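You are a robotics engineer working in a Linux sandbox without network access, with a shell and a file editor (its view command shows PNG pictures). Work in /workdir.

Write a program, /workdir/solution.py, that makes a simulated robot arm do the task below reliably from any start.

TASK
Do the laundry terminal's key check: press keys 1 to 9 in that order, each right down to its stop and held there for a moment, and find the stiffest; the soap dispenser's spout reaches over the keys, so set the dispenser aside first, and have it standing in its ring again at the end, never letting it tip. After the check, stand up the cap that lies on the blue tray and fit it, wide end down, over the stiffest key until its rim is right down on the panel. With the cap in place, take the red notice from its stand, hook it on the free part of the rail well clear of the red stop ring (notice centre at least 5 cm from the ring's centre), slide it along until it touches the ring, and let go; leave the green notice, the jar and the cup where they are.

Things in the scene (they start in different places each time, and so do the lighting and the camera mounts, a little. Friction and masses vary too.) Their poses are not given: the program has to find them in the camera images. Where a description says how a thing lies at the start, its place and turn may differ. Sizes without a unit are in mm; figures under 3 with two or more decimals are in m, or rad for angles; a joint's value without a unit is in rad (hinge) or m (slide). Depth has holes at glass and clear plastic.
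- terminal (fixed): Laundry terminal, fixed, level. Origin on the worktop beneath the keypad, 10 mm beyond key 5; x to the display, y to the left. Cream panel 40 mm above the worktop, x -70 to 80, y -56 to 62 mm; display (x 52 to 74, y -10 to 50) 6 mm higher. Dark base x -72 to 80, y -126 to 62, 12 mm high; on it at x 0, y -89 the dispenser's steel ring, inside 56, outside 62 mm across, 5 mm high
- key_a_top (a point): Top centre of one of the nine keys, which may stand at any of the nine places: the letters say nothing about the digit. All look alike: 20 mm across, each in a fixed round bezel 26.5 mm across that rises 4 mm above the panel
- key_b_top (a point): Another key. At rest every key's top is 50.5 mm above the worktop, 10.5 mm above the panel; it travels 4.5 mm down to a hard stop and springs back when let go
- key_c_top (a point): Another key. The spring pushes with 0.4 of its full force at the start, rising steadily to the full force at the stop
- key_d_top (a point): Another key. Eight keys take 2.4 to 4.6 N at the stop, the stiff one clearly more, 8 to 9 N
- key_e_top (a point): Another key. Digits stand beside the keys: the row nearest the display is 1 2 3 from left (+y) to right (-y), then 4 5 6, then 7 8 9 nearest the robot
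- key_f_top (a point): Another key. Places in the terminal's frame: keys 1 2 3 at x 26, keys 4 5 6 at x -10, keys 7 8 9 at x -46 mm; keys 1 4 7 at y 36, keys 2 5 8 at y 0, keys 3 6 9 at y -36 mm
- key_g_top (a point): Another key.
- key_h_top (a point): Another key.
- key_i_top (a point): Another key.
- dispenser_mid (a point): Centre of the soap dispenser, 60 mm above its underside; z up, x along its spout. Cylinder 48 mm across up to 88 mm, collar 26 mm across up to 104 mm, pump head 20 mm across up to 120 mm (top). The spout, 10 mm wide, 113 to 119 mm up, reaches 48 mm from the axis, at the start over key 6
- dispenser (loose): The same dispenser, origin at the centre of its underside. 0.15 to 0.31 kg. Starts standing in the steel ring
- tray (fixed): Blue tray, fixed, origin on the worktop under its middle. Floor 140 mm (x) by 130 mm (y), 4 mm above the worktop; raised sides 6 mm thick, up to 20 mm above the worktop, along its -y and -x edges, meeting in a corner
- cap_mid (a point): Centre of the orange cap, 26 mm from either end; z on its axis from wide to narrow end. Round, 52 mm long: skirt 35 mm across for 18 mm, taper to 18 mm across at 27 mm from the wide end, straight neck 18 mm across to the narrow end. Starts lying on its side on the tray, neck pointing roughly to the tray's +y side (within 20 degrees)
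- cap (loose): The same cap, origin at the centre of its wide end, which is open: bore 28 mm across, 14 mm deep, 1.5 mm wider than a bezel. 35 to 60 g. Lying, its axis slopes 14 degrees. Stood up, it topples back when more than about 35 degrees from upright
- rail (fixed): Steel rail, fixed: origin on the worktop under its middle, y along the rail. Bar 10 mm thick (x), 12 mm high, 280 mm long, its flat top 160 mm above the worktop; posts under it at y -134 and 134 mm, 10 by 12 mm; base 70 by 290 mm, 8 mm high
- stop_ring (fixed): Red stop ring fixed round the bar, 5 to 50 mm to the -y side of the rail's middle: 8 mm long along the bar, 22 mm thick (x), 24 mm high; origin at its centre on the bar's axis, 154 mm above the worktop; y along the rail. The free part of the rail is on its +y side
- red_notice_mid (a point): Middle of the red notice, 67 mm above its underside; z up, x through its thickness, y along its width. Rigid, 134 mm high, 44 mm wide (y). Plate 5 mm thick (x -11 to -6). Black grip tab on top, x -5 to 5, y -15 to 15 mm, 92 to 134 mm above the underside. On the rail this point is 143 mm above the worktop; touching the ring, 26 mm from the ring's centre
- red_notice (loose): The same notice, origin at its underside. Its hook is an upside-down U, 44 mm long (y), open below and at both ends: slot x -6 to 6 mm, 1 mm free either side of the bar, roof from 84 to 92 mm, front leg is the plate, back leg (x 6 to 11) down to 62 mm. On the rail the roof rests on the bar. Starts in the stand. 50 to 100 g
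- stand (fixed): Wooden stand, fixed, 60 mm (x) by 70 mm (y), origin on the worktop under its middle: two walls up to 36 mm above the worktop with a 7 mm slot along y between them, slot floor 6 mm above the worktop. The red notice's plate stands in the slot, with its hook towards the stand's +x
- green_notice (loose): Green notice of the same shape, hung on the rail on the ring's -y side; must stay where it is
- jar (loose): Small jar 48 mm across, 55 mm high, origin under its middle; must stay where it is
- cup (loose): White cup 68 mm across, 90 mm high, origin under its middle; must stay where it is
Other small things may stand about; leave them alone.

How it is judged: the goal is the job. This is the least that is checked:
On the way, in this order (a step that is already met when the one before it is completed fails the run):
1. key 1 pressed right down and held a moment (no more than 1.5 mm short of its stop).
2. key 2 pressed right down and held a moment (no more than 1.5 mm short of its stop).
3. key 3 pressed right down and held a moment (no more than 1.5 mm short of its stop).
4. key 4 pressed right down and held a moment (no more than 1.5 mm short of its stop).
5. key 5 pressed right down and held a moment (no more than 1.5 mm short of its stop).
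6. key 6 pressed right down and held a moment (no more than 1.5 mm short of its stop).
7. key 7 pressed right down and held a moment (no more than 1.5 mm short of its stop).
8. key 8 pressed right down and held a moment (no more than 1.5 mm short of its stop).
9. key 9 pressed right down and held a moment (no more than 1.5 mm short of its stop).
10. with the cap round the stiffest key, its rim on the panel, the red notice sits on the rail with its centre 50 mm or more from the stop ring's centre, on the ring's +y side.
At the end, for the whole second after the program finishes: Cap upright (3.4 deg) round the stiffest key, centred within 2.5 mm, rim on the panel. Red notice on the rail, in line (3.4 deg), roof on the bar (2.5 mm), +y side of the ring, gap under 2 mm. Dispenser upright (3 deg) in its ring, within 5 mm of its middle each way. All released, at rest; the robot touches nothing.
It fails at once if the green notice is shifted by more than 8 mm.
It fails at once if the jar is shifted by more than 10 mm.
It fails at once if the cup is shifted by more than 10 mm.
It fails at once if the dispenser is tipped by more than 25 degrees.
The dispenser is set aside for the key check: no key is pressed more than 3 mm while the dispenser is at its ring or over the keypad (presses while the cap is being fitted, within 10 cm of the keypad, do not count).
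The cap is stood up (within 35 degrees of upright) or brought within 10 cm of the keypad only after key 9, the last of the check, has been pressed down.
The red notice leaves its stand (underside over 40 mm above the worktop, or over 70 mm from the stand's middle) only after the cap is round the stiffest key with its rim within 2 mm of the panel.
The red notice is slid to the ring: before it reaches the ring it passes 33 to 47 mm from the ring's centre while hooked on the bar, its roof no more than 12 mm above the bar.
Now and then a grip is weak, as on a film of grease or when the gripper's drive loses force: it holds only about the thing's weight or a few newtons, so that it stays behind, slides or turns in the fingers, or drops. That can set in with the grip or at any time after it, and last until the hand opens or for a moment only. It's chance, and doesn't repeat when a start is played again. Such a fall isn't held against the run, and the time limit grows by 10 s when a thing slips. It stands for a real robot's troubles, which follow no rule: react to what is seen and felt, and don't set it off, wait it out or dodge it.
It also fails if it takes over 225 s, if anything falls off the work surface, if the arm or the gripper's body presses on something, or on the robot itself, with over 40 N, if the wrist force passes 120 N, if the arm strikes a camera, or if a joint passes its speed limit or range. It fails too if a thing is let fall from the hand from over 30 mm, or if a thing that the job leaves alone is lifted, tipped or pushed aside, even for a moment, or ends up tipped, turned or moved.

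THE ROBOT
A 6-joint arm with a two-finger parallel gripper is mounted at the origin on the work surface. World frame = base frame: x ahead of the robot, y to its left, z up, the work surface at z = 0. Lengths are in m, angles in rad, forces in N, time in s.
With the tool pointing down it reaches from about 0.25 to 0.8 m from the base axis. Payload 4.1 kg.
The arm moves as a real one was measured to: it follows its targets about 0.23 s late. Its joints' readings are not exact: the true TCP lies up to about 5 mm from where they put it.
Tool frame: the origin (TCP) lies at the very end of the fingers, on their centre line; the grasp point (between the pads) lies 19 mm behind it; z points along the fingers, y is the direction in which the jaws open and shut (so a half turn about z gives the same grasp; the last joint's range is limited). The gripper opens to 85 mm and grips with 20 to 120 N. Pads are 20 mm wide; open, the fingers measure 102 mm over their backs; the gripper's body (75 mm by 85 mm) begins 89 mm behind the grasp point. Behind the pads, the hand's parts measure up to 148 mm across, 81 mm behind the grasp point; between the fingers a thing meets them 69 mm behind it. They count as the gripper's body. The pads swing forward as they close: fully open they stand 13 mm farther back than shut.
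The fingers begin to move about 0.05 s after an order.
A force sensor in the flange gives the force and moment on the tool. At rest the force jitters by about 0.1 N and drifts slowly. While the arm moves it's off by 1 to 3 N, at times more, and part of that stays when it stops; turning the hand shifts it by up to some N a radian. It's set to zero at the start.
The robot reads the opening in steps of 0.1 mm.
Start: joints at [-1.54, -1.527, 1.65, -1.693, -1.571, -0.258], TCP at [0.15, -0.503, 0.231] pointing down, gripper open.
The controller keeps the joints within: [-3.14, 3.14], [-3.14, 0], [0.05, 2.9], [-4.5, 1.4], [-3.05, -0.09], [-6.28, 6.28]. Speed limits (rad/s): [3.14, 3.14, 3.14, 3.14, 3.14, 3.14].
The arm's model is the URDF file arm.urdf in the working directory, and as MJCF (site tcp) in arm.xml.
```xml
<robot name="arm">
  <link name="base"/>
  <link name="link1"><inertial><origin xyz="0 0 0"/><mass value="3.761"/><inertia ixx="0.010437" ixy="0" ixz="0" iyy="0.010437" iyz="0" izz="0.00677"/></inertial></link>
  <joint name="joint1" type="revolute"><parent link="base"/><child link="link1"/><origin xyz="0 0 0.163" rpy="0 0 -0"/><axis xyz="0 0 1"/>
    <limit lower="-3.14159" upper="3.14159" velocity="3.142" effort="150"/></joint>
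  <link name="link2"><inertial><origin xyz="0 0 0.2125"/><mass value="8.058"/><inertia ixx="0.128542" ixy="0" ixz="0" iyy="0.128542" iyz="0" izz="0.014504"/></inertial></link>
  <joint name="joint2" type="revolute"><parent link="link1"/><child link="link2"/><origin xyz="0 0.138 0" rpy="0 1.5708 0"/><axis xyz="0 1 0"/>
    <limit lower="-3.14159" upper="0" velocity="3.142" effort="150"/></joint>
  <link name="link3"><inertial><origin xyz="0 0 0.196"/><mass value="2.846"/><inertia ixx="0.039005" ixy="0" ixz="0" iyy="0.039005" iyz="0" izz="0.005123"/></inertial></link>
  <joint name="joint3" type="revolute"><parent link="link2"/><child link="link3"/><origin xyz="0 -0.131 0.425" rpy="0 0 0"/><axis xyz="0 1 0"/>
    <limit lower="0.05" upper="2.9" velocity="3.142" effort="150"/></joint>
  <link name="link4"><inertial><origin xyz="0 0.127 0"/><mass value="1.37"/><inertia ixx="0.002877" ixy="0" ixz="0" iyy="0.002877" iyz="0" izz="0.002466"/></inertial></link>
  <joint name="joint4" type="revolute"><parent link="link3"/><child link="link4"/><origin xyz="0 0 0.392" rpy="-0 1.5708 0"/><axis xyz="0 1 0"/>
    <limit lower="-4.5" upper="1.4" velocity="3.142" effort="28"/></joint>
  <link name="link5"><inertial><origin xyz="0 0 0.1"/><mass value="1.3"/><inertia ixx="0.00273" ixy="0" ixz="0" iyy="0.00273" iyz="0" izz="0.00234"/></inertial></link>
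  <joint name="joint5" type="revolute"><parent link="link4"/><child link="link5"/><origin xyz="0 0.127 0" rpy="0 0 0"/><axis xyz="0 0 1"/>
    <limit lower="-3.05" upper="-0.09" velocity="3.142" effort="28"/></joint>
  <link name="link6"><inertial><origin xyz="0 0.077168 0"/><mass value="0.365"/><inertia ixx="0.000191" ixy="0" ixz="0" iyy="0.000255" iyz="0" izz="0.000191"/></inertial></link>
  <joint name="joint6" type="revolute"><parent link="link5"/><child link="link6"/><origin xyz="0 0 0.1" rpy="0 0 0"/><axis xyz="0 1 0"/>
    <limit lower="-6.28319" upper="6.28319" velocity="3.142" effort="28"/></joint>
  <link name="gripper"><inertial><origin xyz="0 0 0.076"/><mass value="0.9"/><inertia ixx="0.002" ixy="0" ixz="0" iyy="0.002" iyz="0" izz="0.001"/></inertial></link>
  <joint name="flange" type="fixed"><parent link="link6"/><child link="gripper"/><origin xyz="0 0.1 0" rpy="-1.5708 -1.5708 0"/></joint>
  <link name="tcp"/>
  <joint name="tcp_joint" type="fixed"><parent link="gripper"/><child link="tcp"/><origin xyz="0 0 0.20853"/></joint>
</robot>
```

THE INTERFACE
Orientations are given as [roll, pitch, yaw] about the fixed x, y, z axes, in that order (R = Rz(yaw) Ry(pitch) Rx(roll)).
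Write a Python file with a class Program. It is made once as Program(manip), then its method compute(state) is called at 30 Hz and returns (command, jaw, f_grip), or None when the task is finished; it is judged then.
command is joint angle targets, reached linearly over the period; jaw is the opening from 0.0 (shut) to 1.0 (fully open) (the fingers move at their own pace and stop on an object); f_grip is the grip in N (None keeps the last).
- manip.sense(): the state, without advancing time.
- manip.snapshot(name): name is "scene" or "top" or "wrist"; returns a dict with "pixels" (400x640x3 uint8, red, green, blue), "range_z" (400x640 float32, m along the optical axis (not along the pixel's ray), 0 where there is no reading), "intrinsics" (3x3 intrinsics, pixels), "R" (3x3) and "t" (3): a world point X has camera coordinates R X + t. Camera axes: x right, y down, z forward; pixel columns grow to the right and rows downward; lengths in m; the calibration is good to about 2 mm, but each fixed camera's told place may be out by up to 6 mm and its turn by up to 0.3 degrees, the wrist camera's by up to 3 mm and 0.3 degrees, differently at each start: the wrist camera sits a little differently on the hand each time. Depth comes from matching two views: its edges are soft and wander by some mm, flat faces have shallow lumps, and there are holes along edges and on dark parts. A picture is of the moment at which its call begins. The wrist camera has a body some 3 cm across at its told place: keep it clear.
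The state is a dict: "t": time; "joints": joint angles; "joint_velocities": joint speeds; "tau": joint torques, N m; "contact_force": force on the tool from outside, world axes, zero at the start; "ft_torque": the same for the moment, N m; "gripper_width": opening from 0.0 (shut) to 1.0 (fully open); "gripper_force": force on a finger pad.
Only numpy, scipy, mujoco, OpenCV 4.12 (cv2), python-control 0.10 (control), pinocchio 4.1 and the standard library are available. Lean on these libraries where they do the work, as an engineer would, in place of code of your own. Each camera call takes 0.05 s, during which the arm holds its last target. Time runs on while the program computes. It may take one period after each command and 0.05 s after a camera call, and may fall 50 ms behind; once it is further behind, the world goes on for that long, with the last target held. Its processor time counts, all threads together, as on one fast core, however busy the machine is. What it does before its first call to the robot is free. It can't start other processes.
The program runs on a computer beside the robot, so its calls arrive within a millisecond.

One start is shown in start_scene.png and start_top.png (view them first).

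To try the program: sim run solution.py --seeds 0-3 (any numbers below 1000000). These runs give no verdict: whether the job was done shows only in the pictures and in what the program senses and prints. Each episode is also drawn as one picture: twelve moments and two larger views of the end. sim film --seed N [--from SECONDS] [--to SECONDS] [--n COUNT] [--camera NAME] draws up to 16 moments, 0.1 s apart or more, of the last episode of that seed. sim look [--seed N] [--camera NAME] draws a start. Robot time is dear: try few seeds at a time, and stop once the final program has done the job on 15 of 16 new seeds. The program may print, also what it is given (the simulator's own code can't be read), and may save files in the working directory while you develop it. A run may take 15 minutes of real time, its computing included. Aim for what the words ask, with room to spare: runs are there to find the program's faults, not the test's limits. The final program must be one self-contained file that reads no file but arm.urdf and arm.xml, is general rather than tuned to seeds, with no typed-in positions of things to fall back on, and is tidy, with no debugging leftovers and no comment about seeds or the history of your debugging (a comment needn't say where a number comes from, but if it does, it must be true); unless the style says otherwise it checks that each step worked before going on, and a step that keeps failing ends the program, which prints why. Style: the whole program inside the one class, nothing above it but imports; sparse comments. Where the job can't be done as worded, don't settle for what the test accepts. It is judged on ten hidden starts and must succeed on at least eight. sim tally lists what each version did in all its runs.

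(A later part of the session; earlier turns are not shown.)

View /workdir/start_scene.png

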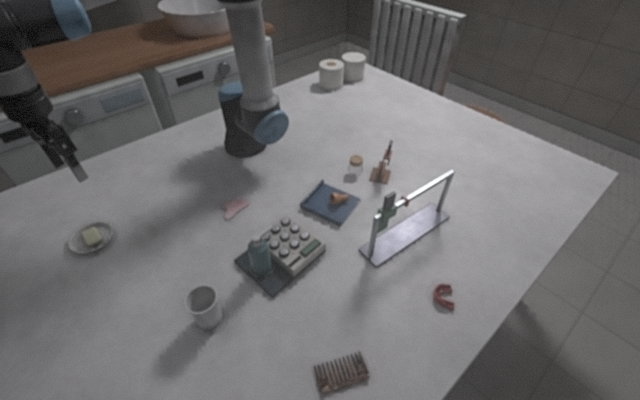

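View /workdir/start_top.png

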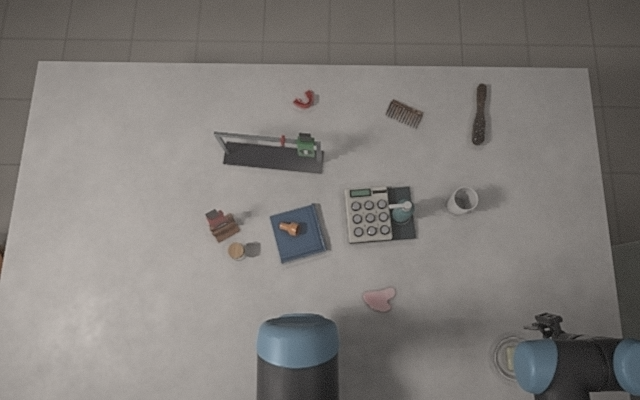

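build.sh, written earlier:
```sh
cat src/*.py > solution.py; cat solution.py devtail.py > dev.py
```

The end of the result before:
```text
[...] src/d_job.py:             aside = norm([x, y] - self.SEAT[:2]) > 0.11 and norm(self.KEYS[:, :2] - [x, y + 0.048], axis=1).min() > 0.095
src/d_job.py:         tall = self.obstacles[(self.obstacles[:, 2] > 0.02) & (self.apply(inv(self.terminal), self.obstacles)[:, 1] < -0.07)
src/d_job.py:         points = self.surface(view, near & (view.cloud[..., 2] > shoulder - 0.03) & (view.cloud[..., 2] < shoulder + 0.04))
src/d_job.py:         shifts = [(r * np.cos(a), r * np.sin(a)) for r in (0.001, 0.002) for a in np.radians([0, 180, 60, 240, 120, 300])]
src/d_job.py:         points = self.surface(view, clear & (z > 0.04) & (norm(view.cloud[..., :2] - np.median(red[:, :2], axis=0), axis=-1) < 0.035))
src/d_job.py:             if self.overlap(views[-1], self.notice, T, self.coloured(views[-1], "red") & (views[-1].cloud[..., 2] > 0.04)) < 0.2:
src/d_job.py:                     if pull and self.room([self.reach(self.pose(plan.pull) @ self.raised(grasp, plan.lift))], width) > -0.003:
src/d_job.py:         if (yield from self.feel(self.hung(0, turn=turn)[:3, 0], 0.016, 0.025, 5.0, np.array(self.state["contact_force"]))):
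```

```bash
cd /workdir && cat src/a_head.py src/b_vision.py
```

```bash
cd /workdir && cat src/c_motion.py; cat build.sh ed.py; wc src/*
```

```bash
cd /workdir && head -c 28000 src/d_job.py
```

```bash
cd /workdir && tail -c +28001 src/d_job.py
```

```text
from collections import deque
from itertools import product
from types import SimpleNamespace

import cv2
import mujoco
import numpy as np
from numpy.linalg import inv, norm
from scipy import ndimage
from scipy.interpolate import CubicSpline
from scipy.optimize import least_squares
from scipy.spatial import ConvexHull, KDTree


class Program:
    """Key check, cap fitting and notice hanging. Poses are 4x4; every step is a generator run at 30 Hz."""

    class Setback(Exception):
        """A step went wrong and may be tried again."""

    class Failure(Exception):
        """The job cannot go on."""

    DT = 1 / 30
    LEAD = 0.09
    ROLL_LIMIT = 6.1
    UP = np.array([0.0, 0.0, 1.0])
    KEYS = np.array([[x, y, 0.040] for x in (0.026, -0.010, -0.046) for y in (0.036, 0.0, -0.036)])
    SEAT = np.array([0.0, -0.089, 0.012])
    # Hue, hue tolerance and least saturation, on OpenCV's scales.
    COLOURS = {"red": (0, 5, 75), "orange": (13, 5, 85), "blue": (106, 8, 65),
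               "teal": (92, 9, 45), "green": (66, 14, 55)}

    def __init__(self, manip):
        cv2.setNumThreads(1)
        self.manip = manip
        self.model = mujoco.MjModel.from_xml_path("arm.xml")
        self.data = mujoco.MjData(self.model)
        box, turned = self.bevelled, self.turned
        self.cap = self.shape([turned((17.5, 0), (17.5, 18), (9, 27)), turned((9, 20), (9, 52))], [1, 0, -1], "orange")
        self.cap.hollow = self.shape([turned((15, 0), (15, 15))])
        self.dispenser = self.shape([turned((24, 0), (24, 86), (13, 96))], [-2, 1, 1], "teal",
                                    pale=[turned((13, 80), (13, 104)), turned((10, 100), (10, 120)),
                                          box((0, 48), (-5, 5), (113, 119))])
        self.notice = self.shape([box((-11, -6), (-22, 22), (0, 92)), box((-11, 11), (-22, 22), (84, 92)),
                                  box((6, 11), (-22, 22), (62, 92))], [0.9, -2.1, 0.85], "red",
                                 dark=[box((-5, 5), (-15, 15), (92, 134))])
        self.stop = self.shape([box((-11, 11), (-4, 4), (-12, 12))], [1, -2, 1], "red")
        self.bezels = self.shape([turned((13.25, 0), (13.25, 4)) + key for key in self.KEYS], [-0.3, -0.4, -0.3])
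        self.state = self.q = None
        self.jaw, self.grip = 1.0, 40.0
        self.mount, self.depth_scale = np.eye(4), 1.0
        self.held = self.exit = self.obstacles = None
        self.caution = 1.0
        self.recent = deque(maxlen=60)
        self.steps = self.job()

    def compute(self, state):
        self.state = state
        if self.q is None:
            self.q = np.array(state["joints"])
        self.q_before = self.q
        try:
            next(self.steps)
        except StopIteration:
            return None
        except (self.Failure, self.Setback) as reason:
            self.say(f"stopped: {reason}")
            return None
        # Leading the target cancels part of the servo lag.
        return self.q + (self.q - self.q_before) * self.LEAD / self.DT, self.jaw, self.grip

    def say(self, text):
        print(f"[{self.state['t']:5.1f} s] {text}")

    # ---- Geometry

    @staticmethod
    def pose(position=(0, 0, 0), turn=(0, 0, 0)):
        T = np.eye(4)
        T[:3, :3], T[:3, 3] = cv2.Rodrigues(np.array(turn, float))[0], position
        return T

    def upright(self, position, yaw):
        return self.pose(position, (0, 0, yaw))

    def down(self, position, yaw):
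        return self.upright(position, yaw) @ np.diag([1.0, -1.0, -1.0, 1.0])

    def raised(self, T, height):
        return self.pose(height * self.UP) @ T

    @staticmethod
    def apply(T, points):
        return np.asarray(points) @ T[:3, :3].T + T[:3, 3]

    @staticmethod
    def heading(vector):
        return np.arctan2(vector[1], vector[0])

    @staticmethod
    def tilt(T):
        return np.degrees(np.arccos(np.clip(T[2, 2], -1, 1)))

    @staticmethod
    def main_axis(points):
        return np.r_[np.linalg.eigh(np.cov(points[:, :2].T))[1][:, 1], 0]

    @staticmethod
    def box(*spans_mm):
        return np.array(list(product(*spans_mm))) / 1000

    def bevelled(self, *spans_mm):
        corners = self.box(*spans_mm)
        inward = 0.001 * np.sign(corners.mean(0) - corners)
        return np.vstack([corners + inward * (1 - axis) for axis in np.eye(3)])

    @staticmethod
    def turned(*profile_mm):
        angles = np.linspace(0, 2 * np.pi, 32, endpoint=False)
        return np.array([[r * np.cos(a), r * np.sin(a), z] for r, z in profile_mm for a in angles]) / 1000

    @staticmethod
    def shape(coloured, contrast=(), colour=None, dark=(), pale=()):
        """A union of convex parts. `contrast` mixes RGB so that all but the pale parts stand out bright."""
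        parts = [*coloured, *dark, *pale]
        faces = [np.unique(ConvexHull(part).equations.round(7), axis=0) for part in parts]
        return SimpleNamespace(parts=parts, faces=faces, corners=np.vstack(parts), coloured=coloured, colour=colour,
                               outlined=len(parts) - len(pale), contrast=np.float32(contrast), hollow=None)

    def distance(self, shape, T, points):
        local = self.apply(inv(T), points)
        return np.min([(local @ f[:, :3].T + f[:, 3]).max(1) for f in shape.faces], axis=0)

    def fk(self, q):
        self.data.qpos[:] = q
        mujoco.mj_kinematics(self.model, self.data)
        T = np.eye(4)
        T[:3, :3], T[:3, 3] = self.data.site_xmat[0].reshape(3, 3), self.data.site_xpos[0]
        return T

    def ik(self, T, q):
        J = np.zeros((6, 6))
        low, high = self.model.jnt_range[:5].T
        for _ in range(25):
            now = self.fk(q)
            error = np.r_[T[:3, 3] - now[:3, 3], cv2.Rodrigues(T[:3, :3] @ now[:3, :3].T)[0].ravel()]
            if np.abs(error[:3]).max() < 2e-6 and np.abs(error[3:]).max() < 2e-5:
                return q if np.all((q[:5] > low + 0.15) & (q[:5] < high - 0.15)) else None
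            mujoco.mj_comPos(self.model, self.data)
            mujoco.mj_jacSite(self.model, self.data, J[:3], J[3:], 0)
            step = J.T @ np.linalg.solve(J @ J.T + 1e-6 * np.eye(6), error)
            q = q + step * min(1, 0.4 / np.abs(step).max())
        return None

    @property
    def tcp(self):
        return self.fk(self.state["joints"])

    @property
    def target(self):
        return self.fk(self.q)

    @property
    def opening(self):
        return 0.085 * self.state["gripper_width"]

    # ---- Vision

    def picture(self, camera="wrist"):
        shot = self.manip.snapshot(camera)
        told = np.eye(4)
        told[:3, :3], told[:3, 3] = shot["R"], shot["t"]
        view = SimpleNamespace(K=np.array(shot["intrinsics"]), eye=inv(told), depth=shot["range_z"],
                               tcp=self.tcp, opening=self.opening)
        if camera == "wrist":
            view.eye = view.tcp @ self.mount @ inv(view.tcp) @ view.eye
            view.depth = view.depth * np.float32(self.depth_scale)
        depth = np.where(view.depth > 0, view.depth, np.nan)
        rows, cols = np.ogrid[:depth.shape[0], :depth.shape[1]]
        rays = [(cols - view.K[0, 2]) / view.K[0, 0], (rows - view.K[1, 2]) / view.K[1, 1], 1]
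        view.cloud = self.apply(view.eye, np.stack([ray * depth for ray in rays], -1))
        worktop = np.abs(view.cloud[::4, ::4, 2]) < 0.015
        view.floor = np.percentile(view.cloud[::4, ::4, 2][worktop], 40) if worktop.any() else 0.0
        if camera != "wrist":
            view.cloud[..., 2] -= view.floor
        if camera == "top":
            grey = np.median(shot["pixels"][::4, ::4][worktop], axis=0)
            self.white = np.float32(grey.mean() / grey)
        view.rgb = shot["pixels"] * self.white
        view.hsv = cv2.cvtColor(cv2.blur(view.rgb, (3, 3)).clip(0, 255).astype(np.uint8), cv2.COLOR_RGB2HSV)
        if camera == "wrist":
            view.hidden = self.finger_mask(view)
        return view

    def coloured(self, view, colour):
        hue, tolerance, saturation = self.COLOURS[colour]
        h, s, v = cv2.split(view.hsv)
        return (np.abs((h.astype(np.int16) - hue + 90) % 180 - 90) <= tolerance) & (s > saturation) & (v > 25)

    @staticmethod
    def blobs(mask, least):
        joined = cv2.dilate(mask.astype(np.uint8), np.ones((3, 3), np.uint8))
        labels = cv2.connectedComponents(joined)[1] * mask
        sizes = np.bincount(labels.ravel())[1:]
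        return [labels == i + 1 for i in np.argsort(-sizes)[:6] if sizes[i] >= least]

    def project(self, view, points):
        p = self.apply(inv(view.eye), points) @ view.K.T
        return p[:, :2] / np.maximum(p[:, 2:], 0.01)

    def finger_mask(self, view):
        half = 500 * view.opening
        end = 4 - 13 * (view.opening / 0.085) ** 2
        mask = np.zeros(view.hsv.shape[:2], np.uint8)
        for side, part in product((1, -1), (self.box((-13, 13), (half - 1.5, half + 11), (-50, end)),
                                            self.box((-22, 22), (half - 8, 76), (-110, end - 42)))):
            corners = self.project(view, self.apply(view.tcp, part * [1, side, 1]))
            cv2.fillConvexPoly(mask, cv2.convexHull(np.int32(corners)), 1)
        return mask

    def edges(self, view, shape, T, reach):
        """Pair points of the model's outline with the strongest image edge within `reach` pixels."""
        flat = [self.project(view, self.apply(T, part)).astype(np.float32) for part in shape.parts]
        hulls = [cv2.convexHull(f, returnPoints=False).ravel() for f in flat]
        outlines = [f[hull] for f, hull in zip(flat, hulls)]
        points, normals = [], []
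        for i in range(shape.outlined):
            others = [o for j, o in enumerate(outlines) if j != i
                      and np.all(o.min(0) < flat[i].max(0) + 2) and np.all(o.max(0) > flat[i].min(0) - 2)]
            for a, b in zip(hulls[i], np.roll(hulls[i], -1)):
                along = flat[i][b] - flat[i][a]
                length = max(float(norm(along)), 1e-6)
                normal = np.array([along[1], -along[0]]) / length
                count = min(int(length / 5 + 0.75), 20)
                for s in (np.arange(count) + 0.5) / count:
                    outside = tuple(map(float, flat[i][a] + s * along + 2.5 * normal))
                    if all(cv2.pointPolygonTest(o, outside, True) < -1.5 for o in others):
                        points.append((1 - s) * shape.parts[i][a] + s * shape.parts[i][b])
                        normals.append(normal)
        points, normals = np.reshape(points, (-1, 3)), np.reshape(normals, (-1, 2))
        pixels = self.project(view, self.apply(T, points))
        offsets = np.arange(-reach - 2, reach + 2.1, 0.25)
        lines = (pixels[:, None] + offsets[:, None] * normals[:, None]).transpose(2, 0, 1)[::-1]
        profiles = ndimage.map_coordinates(view.rgb @ shape.contrast, lines, order=1, mode="nearest")
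        fall = -4 * ndimage.gaussian_filter1d(profiles, 3, axis=1, order=1)
        best = fall.argmax(1)
        hidden = ndimage.map_coordinates(view.hidden, pixels.T[::-1], order=0, cval=1) > 0
        found = ~hidden & (fall.max(1) > 3) & (np.abs(offsets[best]) <= reach)
        matches = pixels + offsets[best, None] * normals
        return SimpleNamespace(points=points[found], normals=normals[found], pixels=matches[found],
                               share=found.sum() / max((~hidden).sum(), 1))

    def edge_errors(self, view, T, edges):
        return ((self.project(view, self.apply(T, edges.points)) - edges.pixels) * edges.normals).sum(1)

    def fit(self, views, shape, T, surface=(), free=(0, 1, 2, 3, 4, 5), reaches=(8, 4, 2)):
        """Refine a pose on outlines and depth points. Returns it with the share of the outline that was found."""
        free, middle = list(free), self.pose(shape.corners.mean(0))
        surface = np.reshape(surface, (-1, 3))
        surface = surface[::len(surface) // 200 + 1]

        def moved(x):
            step = np.zeros(6)
            step[free] = x
            return T @ middle @ self.pose(step[:3] * 1e-3, step[3:] * 0.02) @ inv(middle)

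        def errors(x):
            guess = moved(x)
            parts = [self.edge_errors(view, guess, e) * 4 / reach for view, e in zip(views, pairs)]
            if len(surface):
                parts.append(self.distance(shape, guess, surface) / (0.0015 if reach else 0.004))
            return np.concatenate([*parts, 0.1 * x])

        for reach in reaches:
            pairs = [self.edges(view, shape, T, reach) for view in views if reach]
            T = moved(least_squares(errors, np.zeros(len(free)), loss="cauchy", x_scale=5, max_nfev=12, ftol=1e-3).x)
        return T, np.mean([e.share for e in pairs])

    def surface(self, view, mask):
        points = view.cloud[cv2.erode(mask.astype(np.uint8), np.ones((5, 5), np.uint8)) > 0]
        return points[np.isfinite(points[:, 2])]

    def silhouette(self, view, parts, T):
        drawn = np.zeros(view.depth.shape, np.uint8)
        for part in parts:
            cv2.fillConvexPoly(drawn, cv2.convexHull(np.int32(self.project(view, self.apply(T, part)).round())), 1)
        return drawn > view.hidden

    def refit(self, view, shape, T, slack=0.008, **options):
        """Refine a nearly known pose. Returns it with a score from 0 to 1."""
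        around = cv2.dilate(self.silhouette(view, shape.parts, T).astype(np.uint8), np.ones((41, 1), np.uint8))
        points = self.surface(view, around > view.hidden)[::7]
        T, _ = self.fit([view], shape, T, points[self.distance(shape, T, points) < slack], **options)
        points = self.surface(view, self.silhouette(view, shape.parts, T))[::5]
        edges = self.edges(view, shape, T, 2)
        depth = np.exp(-(self.distance(shape, T, points) / 0.002) ** 2).sum() / (len(points) + 1)
        outline = np.exp(-(self.edge_errors(view, T, edges) / 1.2) ** 2).sum() / (len(edges.points) + 1)
        return T, (depth + outline * edges.share) / 2

    def overlap(self, view, shape, T, mask):
        drawn = self.silhouette(view, shape.coloured, T)
        return np.count_nonzero(drawn & mask) / np.count_nonzero(drawn | mask)

    def range_errors(self, view, shape, T, points):
        """How far each point lies behind the model's near side, along its ray; infinite where the ray misses."""
        eye = self.apply(inv(T), view.eye[:3, 3])
        rays = self.apply(inv(T), points) - eye
        nearest = np.full(len(points), np.inf)
        for faces in shape.faces:
            slope = rays @ faces[:, :3].T + 1e-12
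            crossing = -(faces[:, :3] @ eye + faces[:, 3]) / slope
            entry, leave = np.where(slope < 0, crossing, 0).max(1), np.where(slope > 0, crossing, np.inf).min(1)
            nearest = np.minimum(nearest, np.where(entry < leave, entry, np.inf))
        return (1 - nearest) * norm(rays, axis=1)

    def recognise(self, view, shape, mask, attitudes):
        """The pose that best explains a coloured blob, starting from a list of attitudes, and its score."""
        points = self.surface(view, mask)
        if len(points) < 30:
            return None, 0
        centre, points = points.mean(0), points[::len(points) // 200 + 1]
        ray = (centre - view.eye[:3, 3]) / norm(centre - view.eye[:3, 3])
        middle = np.percentile(np.vstack(shape.coloured), [0, 100], axis=0).mean(0)

        def ranged(T):
            errors = self.range_errors(view, shape, T, points)
            return self.pose(np.median(np.r_[0, errors[np.isfinite(errors)]]) * ray) @ T

        def agreement(T, points):
            if shape.hollow:
                points = points[self.distance(shape.hollow, T, points) > 0]
            return np.exp(-(self.range_errors(view, shape, T, points) / 0.005) ** 2).sum() / (len(points) + 1)

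        def score(T):
            covered = self.surface(view, self.silhouette(view, shape.parts, T))[::15]
            return self.overlap(view, shape, T, mask) * min(agreement(T, points), agreement(T, covered))

        starts = [ranged(self.pose(centre) @ attitude @ self.pose(-middle)) for attitude in attitudes]
        starts = sorted(starts, key=lambda T: -agreement(T, points))[:16]
        best = None, 0
        for T in sorted(starts, key=score, reverse=True)[:4]:
            T, _ = self.fit([view], shape, T, points, reaches=(12, 8))
            T, _ = self.fit([view], shape, ranged(T), points, reaches=(6, 3, 2))
            best = max(best, (T, score(T)), key=lambda result: result[1])
            if best[1] > 0.68:
                break
        return best

    def panel_pose(self, view):
        local = self.apply(inv(self.terminal), view.cloud)
        level = (np.abs(local[..., 2] - 0.045) < 0.013) & (np.abs(local[..., :2]).max(-1) < 0.11) & (view.hsv[..., 1] < 45)
        solid = cv2.morphologyEx(level.astype(np.uint8), cv2.MORPH_CLOSE, np.ones((3, 3), np.uint8))
        solid[cv2.dilate(self.coloured(view, "teal").astype(np.uint8), np.ones((7, 7), np.uint8)) > 0] = 0
        solid = cv2.morphologyEx(solid, cv2.MORPH_OPEN, cv2.getStructuringElement(cv2.MORPH_ELLIPSE, (9, 9)))
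        for blob in self.blobs((solid > 0) & level, 3000)[:1]:
            centre, _, angle = cv2.minAreaRect(np.float32(view.cloud[blob][:, :2]))
            poses = [self.upright([*centre, 0], np.radians(angle + turn)) @ self.pose((-0.005, -0.003, 0))
                     for turn in (0, 90, 180, 270)]
            guess = min(poses, key=lambda T: norm(T - self.terminal))
            for x, y in product((0, 0.008, -0.008), repeat=2):
                T, share = self.fit([view], self.bezels, guess @ self.pose((x, y, 0)), free=(0, 1, 2, 5), reaches=(6, 2))
                if share > 0.75:
                    return T
        raise self.Setback("the keys are not in sight")

    def calibrate(self, views):
        """Solve for the terminal's pose and the wrist camera's mount from several heights and turns of the hand."""
        pairs = []
        for view in views:
            self.terminal = self.panel_pose(view)
            pairs.append(self.edges(view, self.bezels, self.terminal, 2))
        lens = self.pose((inv(views[0].tcp) @ views[0].eye)[:3, 3])
        spread = np.r_[np.repeat([0.002, 0.003, 0.005], 3), 0.004, 0.004, 0.02]

        def unpack(x):
            x = x[:12] * spread
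            return lens @ self.pose(x[:3], x[3:6]) @ inv(lens), self.terminal @ self.pose(x[6:9], x[9:])

        def errors(x):
            mount, terminal = unpack(x)
            blur = x[12]
            return np.concatenate([x] + [self.edge_errors(v, v.tcp @ inv(mount) @ inv(v.tcp) @ terminal, e) - blur
                                         for v, e in zip(views, pairs)])

        mount, self.terminal = unpack(least_squares(errors, np.zeros(13), loss="soft_l1", max_nfev=15).x)
        self.mount = mount @ self.mount
        scales = []
        for view in views:
            shift = view.tcp @ mount @ inv(view.tcp)
            view.eye, view.cloud = shift @ view.eye, self.apply(shift, view.cloud)
            local = self.apply(inv(self.terminal), view.cloud[::2, ::2]) - 0.04 * self.UP
            panel = np.median(local[(np.abs(local) < [0.065, 0.055, 0.003]).all(-1), 2])
            scales.append(1 + panel / (view.eye[2, 3] - 0.04))
        self.depth_scale *= np.mean(scales[1:])

    def stop_pose(self, view, guess):
        """The stop ring's pose, with y along the free part of the bar."""
        local = self.apply(inv(guess), view.cloud)
        top = (np.abs(local[..., 0]) < 0.03) & (np.abs(local[..., 2] - 0.006) < 0.014) & (view.hidden == 0)
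        red = view.cloud[top & self.coloured(view, "red") & (np.abs(local[..., 1]) < 0.10)]
        if len(red) < 30:
            raise self.Setback("the stop ring is not in sight")
        centre = np.median(red, axis=0)
        ahead = (view.cloud - centre) @ guess[:3, 1]
        bar = view.cloud[top & (ahead > 0.012) & (ahead < 0.135)]
        if len(bar) < 200:
            raise self.Setback("the rail is not in sight")
        height = np.percentile(bar[:, 2], 65)
        along = self.main_axis(bar[bar[:, 2] > height - 0.003])
        along *= np.sign(along @ guess[:3, 1])
        T = self.upright([*centre[:2], height - 0.006], self.heading(along) - np.pi / 2)
        T, share = self.fit([view], self.stop, T, free=(0, 1))
        if share < 0.5:
            raise self.Setback("the stop ring does not look right")
        return T

    def survey(self):
        """Rough places of the terminal, tray, rail and notice, and a first obstacle map, from the fixed cameras."""
        views = top, _ = self.picture("top"), self.picture("scene")
        for view in views:
            robot = cv2.dilate((view.cloud[..., 2] > 0.235).astype(np.uint8), np.ones((17, 17), np.uint8)) > 0
            radius = norm(view.cloud[..., :2], axis=-1)
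            view.bench = ~robot & (radius > 0.15) & (radius < 1) & (view.cloud[..., 0] > 0) & (view.cloud[..., 2] > -0.02)

        def between(view, low, high):
            return view.bench & (view.cloud[..., 2] > low) & (view.cloud[..., 2] < high)

        def densest(name, colour, low, high, radius):
            points = np.vstack([v.cloud[between(v, low, high) & self.coloured(v, colour)] for v in views]) * [1, 1, 0]
            if len(points) < 10:
                raise self.Setback(f"the {name} is not in sight")
            groups = KDTree(points).query_ball_point(points[::len(points) // 100 + 1], radius)
            return np.median(points[max(groups, key=len)], axis=0)

        self.tray = densest("tray", "blue", -0.02, 0.03, 0.1)
        self.stand = densest("red notice", "red", 0.045, 0.12, 0.04)
        bottle = densest("dispenser", "teal", 0.05, 0.12, 0.04)
        green = densest("green notice", "green", 0.1, 0.2, 0.04)

        level = ndimage.binary_opening(ndimage.binary_closing(between(top, 0.029, 0.06)), iterations=4)
        middles = [top.cloud[blob & top.bench].mean(0) * [1, 1, 0] for blob in self.blobs(level, 1000)]
        middles = [middle for middle in middles if norm(middle - bottle) < 0.15]
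        if not middles:
            raise self.Setback("the terminal is not in sight")
        self.terminal = self.upright(middles[0], self.heading(middles[0] - bottle) - np.pi / 2)

        high = np.vstack([view.cloud[between(view, 0.125, 0.18)] for view in views])

        def length_covered(T):
            local = self.apply(inv(T), high)
            local = local[(np.abs(local[:, 0]) < 0.012) & (np.abs(local[:, 1] - 0.13) < 0.11)]
            return len(np.unique(local[:, 1] // 0.01)) + len(local) / 100

        rail = max((self.upright(green, yaw) for yaw in np.radians(np.arange(0, 360, 2))), key=length_covered)
        self.ring = rail @ self.pose((0, 0.07, 0.154))
        frame = self.apply(rail, np.mgrid[0:1, -0.05:0.245:0.01, 0.07:0.165:0.015].reshape(3, -1).T)
        tab = np.mgrid[-0.005:0.006:0.01, -0.015:0.016:0.01, -0.04:0.001:0.01].reshape(3, -1).T
        tabs = [self.apply(rail, tab + 0.21 * self.UP), self.stand + tab + 0.14 * self.UP]
        self.obstacles = self.thinned(np.vstack([top.cloud[between(top, 0.018, 0.23)], frame, *tabs]))

    @staticmethod
    def thinned(points):
        return points[np.unique(np.floor(points / 0.006) @ [1e6, 1e3, 1], return_index=True)[1]]

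    def remember(self, view):
        """Replace the part of the obstacle map that this view sees."""
        kernel = np.ones((5, 5), np.uint8)
        nearest = cv2.erode(np.where(view.depth > 0, view.depth, np.float32(9)), kernel)
        hand = cv2.dilate(view.hidden, np.ones((15, 15), np.uint8)) > 0
        hand |= self.apply(inv(view.tcp), view.cloud)[..., 2] < -0.06
        pixels = self.project(view, self.obstacles).T[::-1]
        measured = ndimage.map_coordinates(np.where(hand | (nearest > 8), 0, nearest), pixels, order=0)
        seen = (measured > 0) & (self.apply(inv(view.eye), self.obstacles)[:, 2] < measured + 0.01)
        solid = ~hand & (cv2.dilate(view.depth, kernel) - nearest < 0.025) & (view.cloud[..., 2] > view.floor + 0.0075)
        solid &= (view.cloud[..., 2] < 0.23) & (norm(view.cloud[..., :2], axis=-1) > 0.24)
        self.obstacles = self.thinned(np.vstack([view.cloud[::2, ::2][solid[::2, ::2]], self.obstacles[~seen]]))

    def forget(self, shape, T, margin=0.012):
        self.obstacles = self.obstacles[self.distance(shape, T, self.obstacles) > margin]
```

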